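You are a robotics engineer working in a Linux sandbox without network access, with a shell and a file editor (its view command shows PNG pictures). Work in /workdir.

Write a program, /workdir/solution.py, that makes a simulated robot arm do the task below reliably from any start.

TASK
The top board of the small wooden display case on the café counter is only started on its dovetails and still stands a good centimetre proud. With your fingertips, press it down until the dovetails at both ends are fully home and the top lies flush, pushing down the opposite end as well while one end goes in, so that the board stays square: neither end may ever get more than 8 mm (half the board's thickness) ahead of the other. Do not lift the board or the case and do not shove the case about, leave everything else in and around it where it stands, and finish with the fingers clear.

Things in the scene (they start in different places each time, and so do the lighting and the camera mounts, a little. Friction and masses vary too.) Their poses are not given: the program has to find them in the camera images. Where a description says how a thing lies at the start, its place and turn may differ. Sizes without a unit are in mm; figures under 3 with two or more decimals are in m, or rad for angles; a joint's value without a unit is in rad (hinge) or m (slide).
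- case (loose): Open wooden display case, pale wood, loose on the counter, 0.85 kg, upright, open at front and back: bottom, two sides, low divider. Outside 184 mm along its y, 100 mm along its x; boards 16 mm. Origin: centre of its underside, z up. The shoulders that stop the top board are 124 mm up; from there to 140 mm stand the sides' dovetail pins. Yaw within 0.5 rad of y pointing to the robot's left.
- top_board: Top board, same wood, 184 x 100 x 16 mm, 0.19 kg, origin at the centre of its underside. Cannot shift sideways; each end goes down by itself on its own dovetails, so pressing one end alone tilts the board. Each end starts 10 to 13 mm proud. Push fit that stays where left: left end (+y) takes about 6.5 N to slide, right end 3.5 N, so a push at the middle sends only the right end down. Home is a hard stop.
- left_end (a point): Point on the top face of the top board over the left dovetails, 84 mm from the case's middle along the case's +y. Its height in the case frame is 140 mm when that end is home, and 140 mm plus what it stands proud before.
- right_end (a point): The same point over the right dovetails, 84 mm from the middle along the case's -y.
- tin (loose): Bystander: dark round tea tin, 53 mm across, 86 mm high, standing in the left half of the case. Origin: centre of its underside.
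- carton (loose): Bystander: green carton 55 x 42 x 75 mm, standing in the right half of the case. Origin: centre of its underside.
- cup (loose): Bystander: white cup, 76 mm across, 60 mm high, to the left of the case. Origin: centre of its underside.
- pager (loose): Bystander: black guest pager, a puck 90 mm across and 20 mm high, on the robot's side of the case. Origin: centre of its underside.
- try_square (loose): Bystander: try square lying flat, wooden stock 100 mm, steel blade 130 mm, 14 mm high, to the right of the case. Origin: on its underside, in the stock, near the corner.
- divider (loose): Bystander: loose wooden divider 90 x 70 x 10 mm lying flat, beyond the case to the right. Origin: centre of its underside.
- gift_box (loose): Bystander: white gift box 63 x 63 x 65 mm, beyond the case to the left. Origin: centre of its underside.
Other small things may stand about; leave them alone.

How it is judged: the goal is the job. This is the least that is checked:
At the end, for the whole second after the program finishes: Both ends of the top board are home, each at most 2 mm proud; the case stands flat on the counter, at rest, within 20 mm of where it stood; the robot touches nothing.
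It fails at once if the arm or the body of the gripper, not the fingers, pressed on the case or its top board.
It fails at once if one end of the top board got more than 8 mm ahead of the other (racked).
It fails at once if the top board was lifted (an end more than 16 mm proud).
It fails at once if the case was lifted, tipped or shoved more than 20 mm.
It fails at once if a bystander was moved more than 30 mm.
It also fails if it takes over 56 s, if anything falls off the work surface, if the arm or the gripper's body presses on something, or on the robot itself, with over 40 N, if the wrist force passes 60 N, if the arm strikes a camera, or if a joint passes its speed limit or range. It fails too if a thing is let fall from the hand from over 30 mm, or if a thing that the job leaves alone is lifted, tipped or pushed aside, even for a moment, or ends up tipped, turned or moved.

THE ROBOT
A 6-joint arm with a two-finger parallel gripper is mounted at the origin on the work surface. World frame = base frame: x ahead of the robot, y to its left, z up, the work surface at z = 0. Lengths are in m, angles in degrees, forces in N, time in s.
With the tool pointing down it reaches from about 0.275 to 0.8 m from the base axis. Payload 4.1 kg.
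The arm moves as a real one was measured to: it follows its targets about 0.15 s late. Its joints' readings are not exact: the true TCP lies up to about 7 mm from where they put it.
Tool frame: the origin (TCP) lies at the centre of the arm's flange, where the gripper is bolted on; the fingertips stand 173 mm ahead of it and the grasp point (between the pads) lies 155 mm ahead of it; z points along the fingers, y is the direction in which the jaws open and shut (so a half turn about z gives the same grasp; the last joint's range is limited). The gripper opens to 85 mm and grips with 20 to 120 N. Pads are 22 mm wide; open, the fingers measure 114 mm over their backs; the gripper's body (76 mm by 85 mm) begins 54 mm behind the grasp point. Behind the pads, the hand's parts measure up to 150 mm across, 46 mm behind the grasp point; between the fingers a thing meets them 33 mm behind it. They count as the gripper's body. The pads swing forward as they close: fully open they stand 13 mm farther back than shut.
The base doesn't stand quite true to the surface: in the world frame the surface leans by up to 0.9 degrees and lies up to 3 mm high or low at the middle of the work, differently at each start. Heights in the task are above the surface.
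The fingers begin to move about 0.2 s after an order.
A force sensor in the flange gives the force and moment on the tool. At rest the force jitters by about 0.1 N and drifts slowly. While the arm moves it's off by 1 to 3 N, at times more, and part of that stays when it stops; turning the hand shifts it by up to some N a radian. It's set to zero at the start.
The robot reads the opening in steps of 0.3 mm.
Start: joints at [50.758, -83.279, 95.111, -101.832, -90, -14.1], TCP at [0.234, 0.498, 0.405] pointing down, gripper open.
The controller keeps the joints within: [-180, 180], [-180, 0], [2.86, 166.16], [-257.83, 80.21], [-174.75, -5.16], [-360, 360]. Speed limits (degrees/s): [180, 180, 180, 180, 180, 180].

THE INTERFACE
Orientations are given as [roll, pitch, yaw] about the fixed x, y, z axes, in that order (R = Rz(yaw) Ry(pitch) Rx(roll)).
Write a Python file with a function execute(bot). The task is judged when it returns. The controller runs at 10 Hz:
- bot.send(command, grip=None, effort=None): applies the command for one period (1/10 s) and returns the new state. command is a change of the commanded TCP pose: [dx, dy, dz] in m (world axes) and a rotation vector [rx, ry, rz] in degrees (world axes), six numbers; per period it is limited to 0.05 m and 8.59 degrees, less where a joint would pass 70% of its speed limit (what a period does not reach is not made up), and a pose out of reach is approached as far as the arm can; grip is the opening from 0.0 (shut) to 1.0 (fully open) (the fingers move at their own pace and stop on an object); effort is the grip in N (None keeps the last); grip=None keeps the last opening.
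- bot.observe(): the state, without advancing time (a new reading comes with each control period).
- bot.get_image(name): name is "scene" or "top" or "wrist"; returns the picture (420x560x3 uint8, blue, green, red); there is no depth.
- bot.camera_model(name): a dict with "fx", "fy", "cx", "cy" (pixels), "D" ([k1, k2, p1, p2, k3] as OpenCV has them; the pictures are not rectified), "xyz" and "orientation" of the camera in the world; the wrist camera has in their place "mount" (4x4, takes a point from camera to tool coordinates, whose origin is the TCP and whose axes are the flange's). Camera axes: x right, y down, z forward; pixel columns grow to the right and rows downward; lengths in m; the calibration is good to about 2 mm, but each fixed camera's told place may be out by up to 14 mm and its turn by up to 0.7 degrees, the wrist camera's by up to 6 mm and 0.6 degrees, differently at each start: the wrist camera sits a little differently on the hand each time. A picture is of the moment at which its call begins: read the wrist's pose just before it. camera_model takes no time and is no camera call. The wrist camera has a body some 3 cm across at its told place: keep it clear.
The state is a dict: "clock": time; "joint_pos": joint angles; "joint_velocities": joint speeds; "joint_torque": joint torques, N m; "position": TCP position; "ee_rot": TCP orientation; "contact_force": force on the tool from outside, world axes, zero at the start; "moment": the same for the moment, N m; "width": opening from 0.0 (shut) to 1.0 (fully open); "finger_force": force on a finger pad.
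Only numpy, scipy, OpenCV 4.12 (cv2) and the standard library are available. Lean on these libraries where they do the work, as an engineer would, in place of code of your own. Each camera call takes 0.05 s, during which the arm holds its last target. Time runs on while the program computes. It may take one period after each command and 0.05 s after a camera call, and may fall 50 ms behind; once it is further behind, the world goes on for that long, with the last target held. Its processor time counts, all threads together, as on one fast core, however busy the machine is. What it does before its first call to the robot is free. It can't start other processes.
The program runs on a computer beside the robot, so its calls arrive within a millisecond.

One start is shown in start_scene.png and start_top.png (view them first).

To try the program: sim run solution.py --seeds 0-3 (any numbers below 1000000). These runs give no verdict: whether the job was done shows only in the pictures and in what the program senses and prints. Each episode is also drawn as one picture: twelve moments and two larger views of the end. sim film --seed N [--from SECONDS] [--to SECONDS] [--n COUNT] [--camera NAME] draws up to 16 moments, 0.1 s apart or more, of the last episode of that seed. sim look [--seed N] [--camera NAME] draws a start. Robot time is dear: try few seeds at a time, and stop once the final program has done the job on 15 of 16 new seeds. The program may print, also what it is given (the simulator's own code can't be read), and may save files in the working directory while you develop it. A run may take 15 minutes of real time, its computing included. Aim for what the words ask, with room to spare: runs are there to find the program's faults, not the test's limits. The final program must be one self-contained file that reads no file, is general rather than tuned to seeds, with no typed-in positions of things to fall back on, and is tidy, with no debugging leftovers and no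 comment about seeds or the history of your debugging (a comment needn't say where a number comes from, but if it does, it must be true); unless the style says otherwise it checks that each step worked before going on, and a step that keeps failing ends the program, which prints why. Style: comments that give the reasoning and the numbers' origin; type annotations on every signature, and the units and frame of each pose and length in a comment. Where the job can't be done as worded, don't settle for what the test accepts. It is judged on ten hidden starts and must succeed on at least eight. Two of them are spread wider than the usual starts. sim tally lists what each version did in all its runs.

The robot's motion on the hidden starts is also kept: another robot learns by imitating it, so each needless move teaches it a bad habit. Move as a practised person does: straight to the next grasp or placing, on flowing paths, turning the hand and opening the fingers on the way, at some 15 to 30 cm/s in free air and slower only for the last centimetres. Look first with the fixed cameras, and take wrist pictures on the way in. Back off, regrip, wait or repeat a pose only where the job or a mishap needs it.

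View /workdir/start_scene.png

View /workdir/start_top.png

```bash
cd /workdir; ls -la; sim --help; sim run --help; sim look --help; sim film --help; nproc; python3 -V
```

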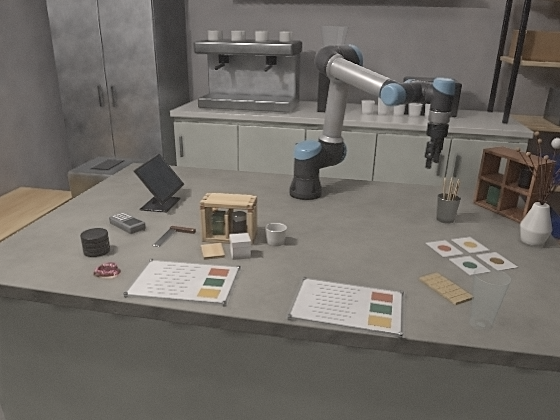

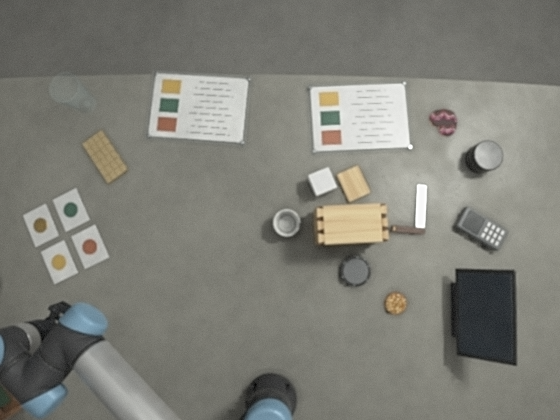

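```text
total 620
drwxr-xr-x  3 agent agent   4096 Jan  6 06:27 .
drwxr-xr-x 23 root  root    4096 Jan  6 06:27 ..
drwxr-xr-x  2 agent agent   4096 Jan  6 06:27 pics
-rw-r--r--  1 agent agent 311510 Jan  1  1970 start_scene.png
-rw-r--r--  1 agent agent 306241 Jan  1  1970 start_top.png
usage: sim [-h] {run,look,film,tally} ...

positional arguments:
  {run,look,film,tally}

options:
  -h, --help            show this help message and exit
usage: sim run [-h] [--seeds SEEDS] [--film] program

positional arguments:
  program

options:
  -h, --help     show this help message and exit
  --seeds SEEDS
  --film
usage: sim look [-h] [--seed SEED] [--camera CAMERA]

options:
  -h, --help       show this help message and exit
  --seed SEED
  --camera CAMERA
usage: sim film [-h] [--seed SEED] [--from START] [--to STOP] [--n N]
                [--camera CAMERA]

options:
  -h, --help       show this help message and exit
  --seed SEED
  --from START
  --to STOP
  --n N
  --camera CAMERA
4
Python 3.13.15
```

```bash
cd /workdir; mkdir -p data; cat > grab.py <<'E'
import cv2, pickle, os, time, numpy as np
def execute(bot):
    d={}
    for n in ("scene","top","wrist"):
        d[n]=bot.get_image(n); d[n+"_m"]=bot.camera_model(n)
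    d["s"]=bot.observe()
    k=len([f for f in os.listdir("data") if f.startswith("g")])
    pickle.dump(d,open(f"data/g{time.time_ns()}.pkl","wb"))
    print({k:v for k,v in d.items() if k not in("scene","top","wrist")})
E
sim run grab.py --seeds 0-1; ls data pics; sim tally
```

```text
seed 0: ran (1.45 s)
  peaks (forces smoothed over 0.04 s; joint_speed as a share of its limit): {'wrist_N': 0.03, 'joint_speed': 0.0}
  printed:
    {'scene_m': {'fx': 456.1619719359996, 'fy': 456.1619719359996, 'cx': 280.0644795572924, 'cy': 215.3929766740818, 'D': array([-0.05654351,  0.        ,  0.        ,  0.        ,  0.        ]), 'xyz': array([1.9221852 , 0.23749069, 0.76467649]), 'orientation': array([-114.31536611,   -1.21720931,  100.76158145])}, 'top_m': {'fx': 426.29327438910303, 'fy': 426.29327438910303, 'cx': 281.18607736880534, 'cy': 213.94680968972398, 'D': array([-0.11154883,  0.        ,  0.        ,  0.        ,  0.        ]), 'xyz': array([ 0.44922148, -0.04207804,  1.25498306]), 'orientation': array([-175.66830518,    0.39113749,  -90.74712712])}, 'wrist_m': {'fx': 429.1617594305324, 'fy': 429.1617594305324, 'cx': 282.7377400965362, 'cy': 208.00856491266964, 'D': array([-0.10537484,  0.        ,  0.        ,  0.        ,  0.        ]), 'mount': array([[ 9.24596708e-05, -9.55494232e-01, -2.95009769e-01,
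             7.44205683e-02],
           [ 9.99999959e-01,  8.27469943e-06,  2.86611660e-04,
             3.49875151e-03],
           [-2.71414670e-04, -2.95009783e-01,  9.55494194e-01,
             2.97098146e-02],
           [ 0.00000000e+00,  0.00000000e+00,  0.00000000e+00,
             1.00000000e+00]])}, 's': {'clock': 0.15, 'joint_pos': array([  50.75833107,  -83.27941552,   95.11076481, -101.83155975,
            -90.00021046,  -14.10026216]), 'joint_velocities': array([-0.02944998, -0.00140245, -0.06144465,  0.0460972 , -0.00734944,
           -0.02809019]), 'joint_torque': array([-5.85536607e-02, -2.84504595e+01, -2.26667212e+01, -2.49591536e+00,
            2.42585457e-02,  2.18451559e-02]), 'position': array([0.2336501 , 0.4978844 , 0.40470766]), 'ee_rot': array([ 1.79999745e+02, -1.52846263e-04,  6.48585932e+01]), 'contact_force': array([-0.02540642,  0.05226661, -0.04994508]), 'moment': array([-0.00340723,  0.00932193, -0.00939811]), 'finger_force': 0.0, 'width': 0.9985011709601873}}
seed 1: ran (1.45 s)
  peaks (forces smoothed over 0.04 s; joint_speed as a share of its limit): {'wrist_N': 0.02, 'joint_speed': 0.0}
  printed:
    {'scene_m': {'fx': 456.1619719359996, 'fy': 456.1619719359996, 'cx': 280.0644795572924, 'cy': 215.3929766740818, 'D': array([-0.05654351,  0.        ,  0.        ,  0.        ,  0.        ]), 'xyz': array([1.93698526, 0.22536913, 0.69628628]), 'orientation': array([-112.89406625,   -0.74532913,   99.89648624])}, 'top_m': {'fx': 426.29327438910303, 'fy': 426.29327438910303, 'cx': 281.18607736880534, 'cy': 213.94680968972398, 'D': array([-0.11154883,  0.        ,  0.        ,  0.        ,  0.        ]), 'xyz': array([ 0.43724528, -0.01696517,  1.26815309]), 'orientation': array([-175.76457714,    0.37957142,  -91.14275162])}, 'wrist_m': {'fx': 429.1617594305324, 'fy': 429.1617594305324, 'cx': 282.7377400965362, 'cy': 208.00856491266964, 'D': array([-0.10537484,  0.        ,  0.        ,  0.        ,  0.        ]), 'mount': array([[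 9.24596708e-05, -9.55494232e-01, -2.95009769e-01,
             7.44202996e-02],
           [ 9.99999959e-01,  8.27469943e-06,  2.86611660e-04,
             3.50508028e-03],
           [-2.71414670e-04, -2.95009783e-01,  9.55494194e-01,
             2.97018632e-02],
           [ 0.00000000e+00,  0.00000000e+00,  0.00000000e+00,
             1.00000000e+00]])}, 's': {'clock': 0.15, 'joint_pos': array([  50.75833107,  -83.28010307,   95.11076481, -101.83155975,
            -90.00021046,  -14.10026216]), 'joint_velocities': array([-0.01616425,  0.00525654,  0.01380188, -0.0617825 , -0.00155478,
           -0.00095286]), 'joint_torque': array([-3.82553363e-01, -2.78390448e+01, -2.27177552e+01, -2.51075921e+00,
            1.02885611e-02, -2.22604949e-02]), 'position': array([0.23364827, 0.49788215, 0.40471406]), 'ee_rot': array([ 1.79999577e+02, -8.19680374e-04,  6.48585932e+01]), 'contact_force': array([ 0.07388324, -0.01610265,  0.00604986]), 'moment': array([-0.00277395, -0.00644832,  0.0131188 ]), 'finger_force': 0.0, 'width': 0.9985011709601873}}
2 run
data:
g1799216888594382535.pkl
g1799216888947742859.pkl

pics:
version 1, grab.py: 2 runs, on seeds 0-1; peak wrist force 0 N, highest fall 0 mm, largest shift of a thing to be left alone 0 mm
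The program as it stands hasn't run.
```

```bash
cd /workdir; sim run grab.py --seeds 2-11 >/dev/null; cat > v.py <<'E'
import cv2,pickle,glob,numpy as np
D=[pickle.load(open(f,'rb')) for f in sorted(glob.glob('data/g*.pkl'))]
cv2.imwrite('t.png',np.vstack([np.hstack([d['top'] for d in D[i:i+3]]) for i in range(0,12,3)]))
cv2.imwrite('s.png',np.vstack([np.hstack([d['scene'] for d in D[i:i+3]]) for i in range(0,12,3)]))
cv2.imwrite('w.png',np.hstack([d['wrist'] for d in D[:2]]))
E
python3 v.py; ls pics
```

View /workdir/t.png

View /workdir/s.png

View /workdir/w.png

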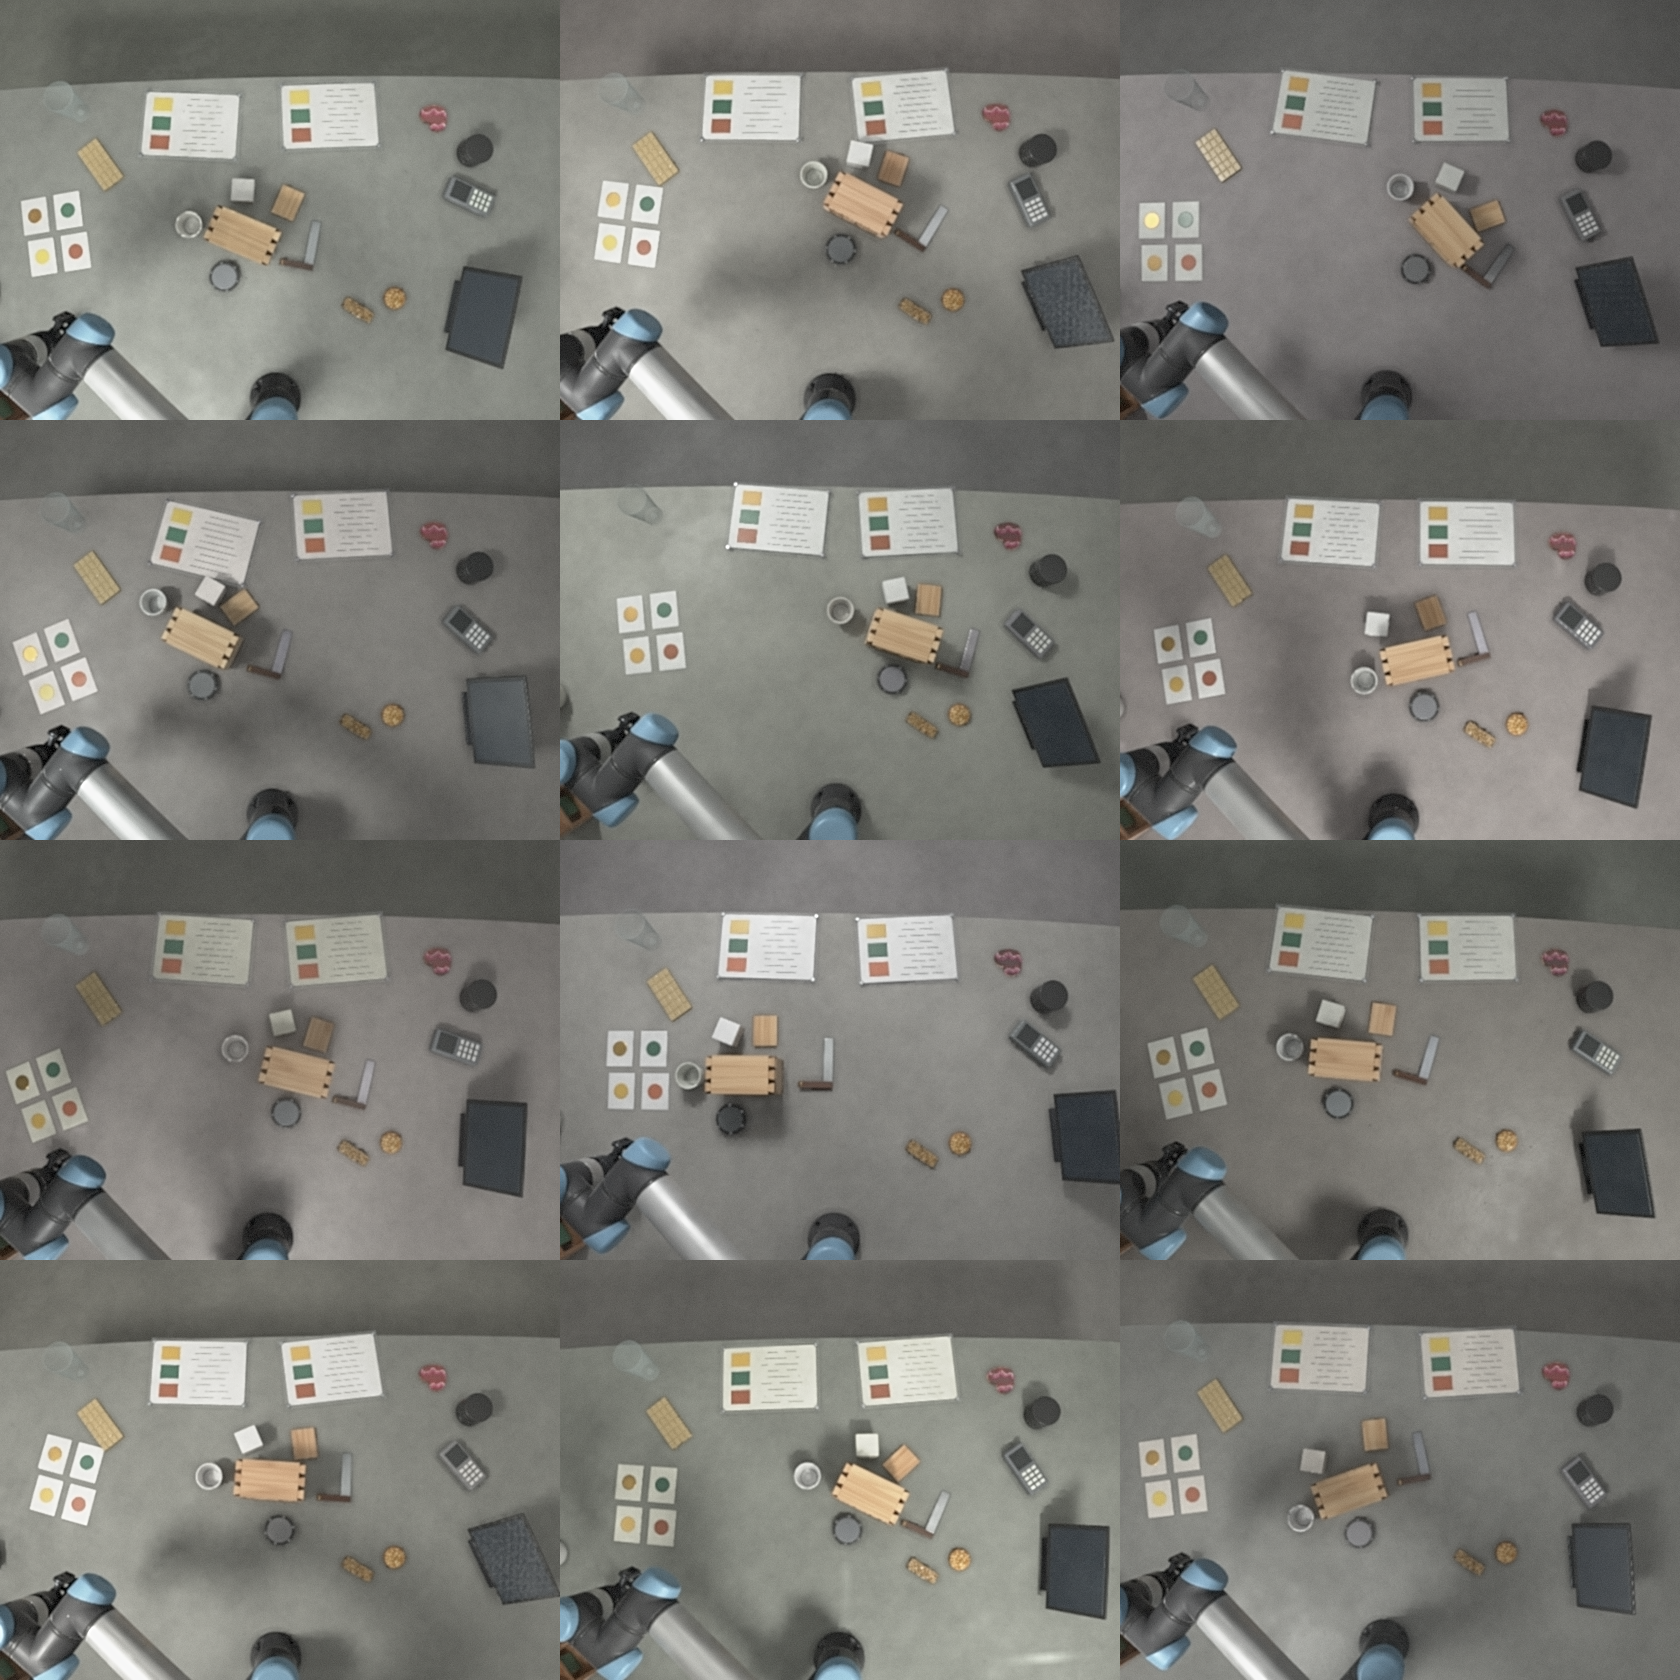

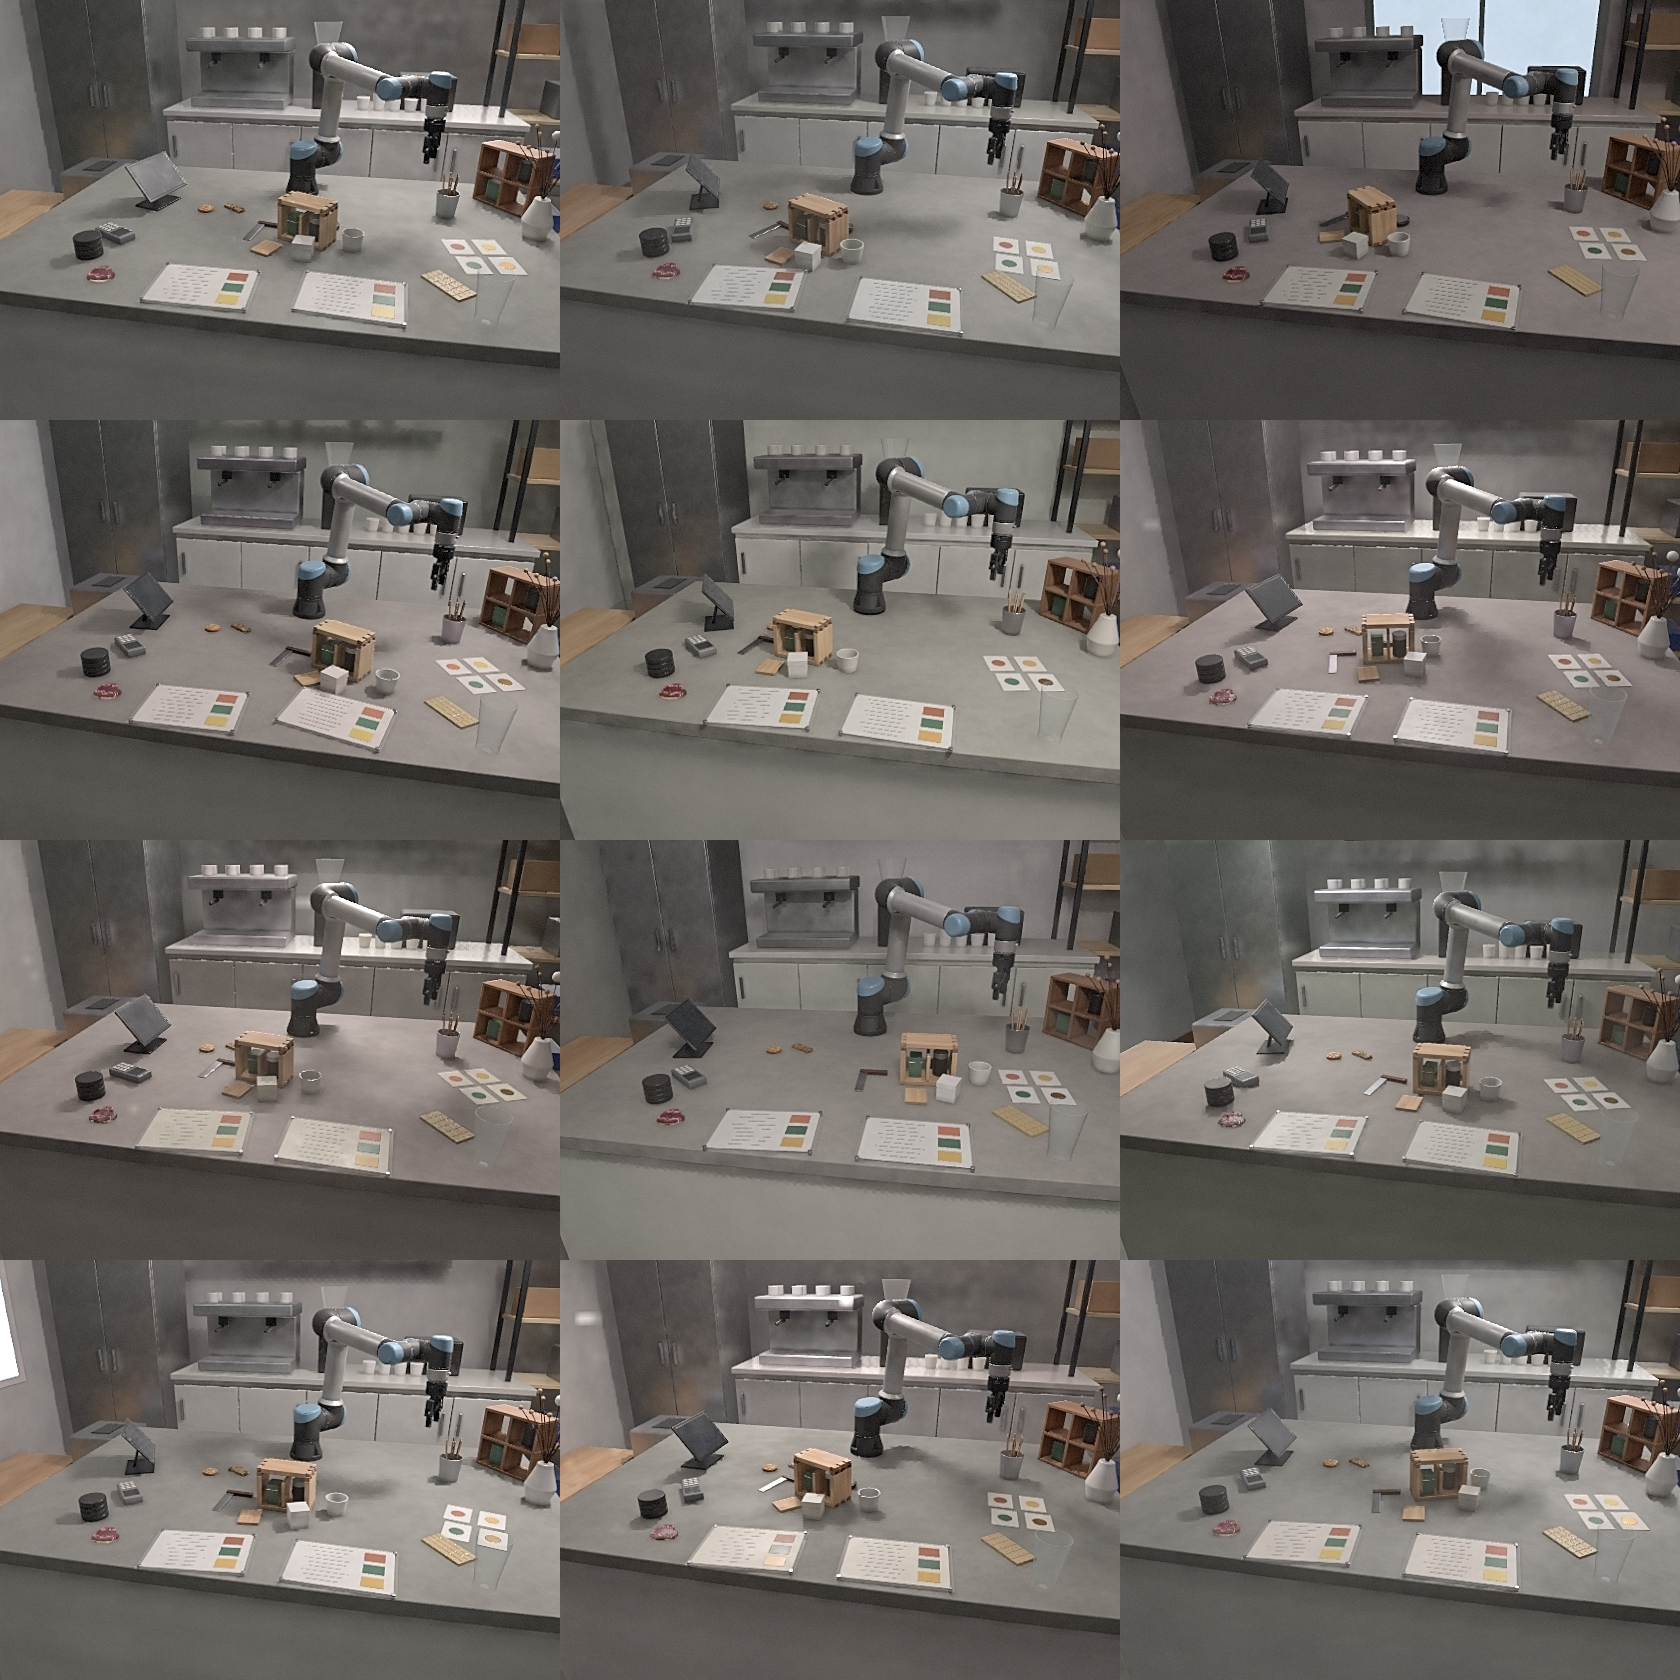

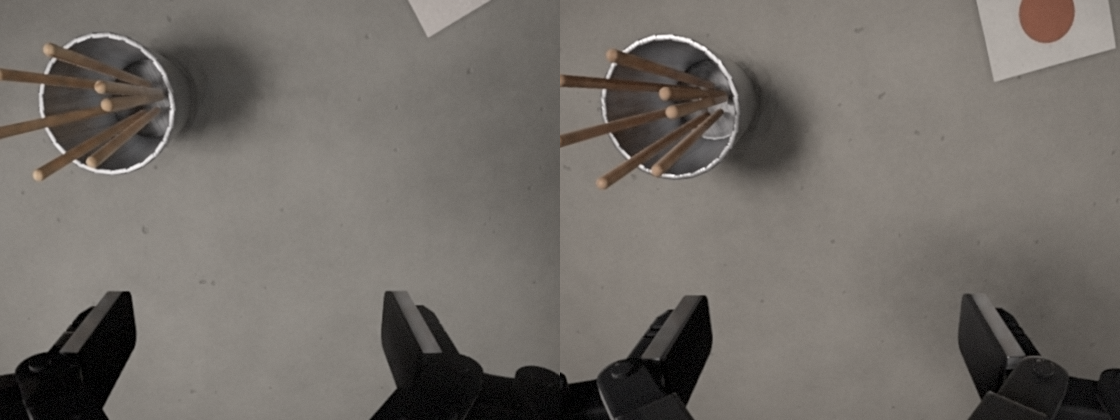

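```bash
cd /workdir; cat > vis.py <<'E'
import cv2, numpy as np
from scipy.spatial.transform import Rotation as Rot
def pose(xyz,rpy):
    T=np.eye(4); T[:3,:3]=Rot.from_euler('xyz',rpy,degrees=True).as_matrix(); T[:3,3]=xyz; return T
def plan_view(img,m,T,corner,z,step,size):
    K=np.array([[m['fx'],0,m['cx']],[0,m['fy'],m['cy']],[0,0,1]])
    G=np.array([[step,0,corner[0]],[0,step,corner[1]],[0,0,z],[0,0,1]])
    H=(np.linalg.inv(T)@G)[:3]
    u,v=cv2.initUndistortRectifyMap(K,m['D'],np.linalg.inv(H),np.eye(3),size,cv2.CV_32FC1)
    return cv2.remap(img,u,v,cv2.INTER_LINEAR)
def wood(img):
    b,g,r=cv2.split(img.astype(np.float32))
    return np.clip(np.minimum(r-b,3*(g-b)),0,None)
def coarse(img,m):
    step=.004; corner=(.2,-.55)
    w=plan_view(wood(img),m,pose(m['xyz'],m['orientation']),corner,.1515,step,(175,275))
    k=(np.arange(61)-30)*step; X,Y=np.meshgrid(k,k); best=(-1,)
    for yaw in np.radians(np.arange(-70,71,4)):
        a=np.abs(X*np.cos(yaw)+Y*np.sin(yaw)); b=np.abs(-X*np.sin(yaw)+Y*np.cos(yaw))
        d=np.maximum(a-.05,b-.088)
        i=np.clip(.5-d/step,0,1); o=np.clip(.5-(d-.012)/step,0,1)-i
        s=cv2.filter2D(w,-1,(i/i.sum()-o/o.sum()).astype(np.float32),borderType=cv2.BORDER_CONSTANT)
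        _,v,_,p=cv2.minMaxLoc(s)
        if v>best[0]: best=(v,corner[0]+p[0]*step,corner[1]+p[1]*step,yaw,s,p)
    s=best[4].copy(); cv2.circle(s,best[5],25,0,-1)
    return best[:4]+(s.max(),)
if __name__=='__main__':
    import pickle,glob,time
    out=[]
    for f in sorted(glob.glob('data/g*.pkl')):
        d=pickle.load(open(f,'rb')); t=time.process_time(); r=coarse(d['top'],d['top_m']); print(np.round(r,3),time.process_time()-t)
        m=d['top_m']; v=plan_view(d['top'],m,pose(m['xyz'],m['orientation']),(r[1]-.18,r[2]-.18),.1515,.001,(360,360))
        cv2.polylines(v,[cv2.boxPoints(((180,180),(100,184),np.degrees(r[3]))).round().astype(int)],True,(0,255,0)); out.append(v)
    cv2.imwrite('t.png',np.vstack([np.hstack(out[i:i+4]) for i in range(0,12,4)]))
E
python3 vis.py
```

View /workdir/t.png

```text
[39.479  0.468  0.094 -0.384 24.234] 0.6637113010000002
[34.454  0.56  -0.09  -0.454 24.461] 0.5862816040000001
[27.953  0.496 -0.154 -0.873 20.505] 0.6172560410000001
[34.063  0.512  0.182 -0.454 21.011] 0.5477300469999999
[34.277  0.508 -0.182 -0.314 14.132] 0.518928286
[41.077  0.456 -0.054  0.244 18.409] 0.542521378
[29.731  0.484 -0.082 -0.244 12.423] 0.6950192839999998
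[3.7092e+01 4.6000e-01 2.5400e-01 3.5000e-02 1.6760e+01] 0.7423875209999995
[33.453  0.512  0.106 -0.035 14.525] 0.5867730289999997
[ 4.2871e+01  5.2800e-01  1.0000e-02 -1.0500e-01  2.1050e+01] 0.4710801069999997
[44.912  0.464 -0.086 -0.454 23.285] 0.4733090949999994
[30.314  0.46   0.098  0.384 13.606] 0.4716830129999998
```

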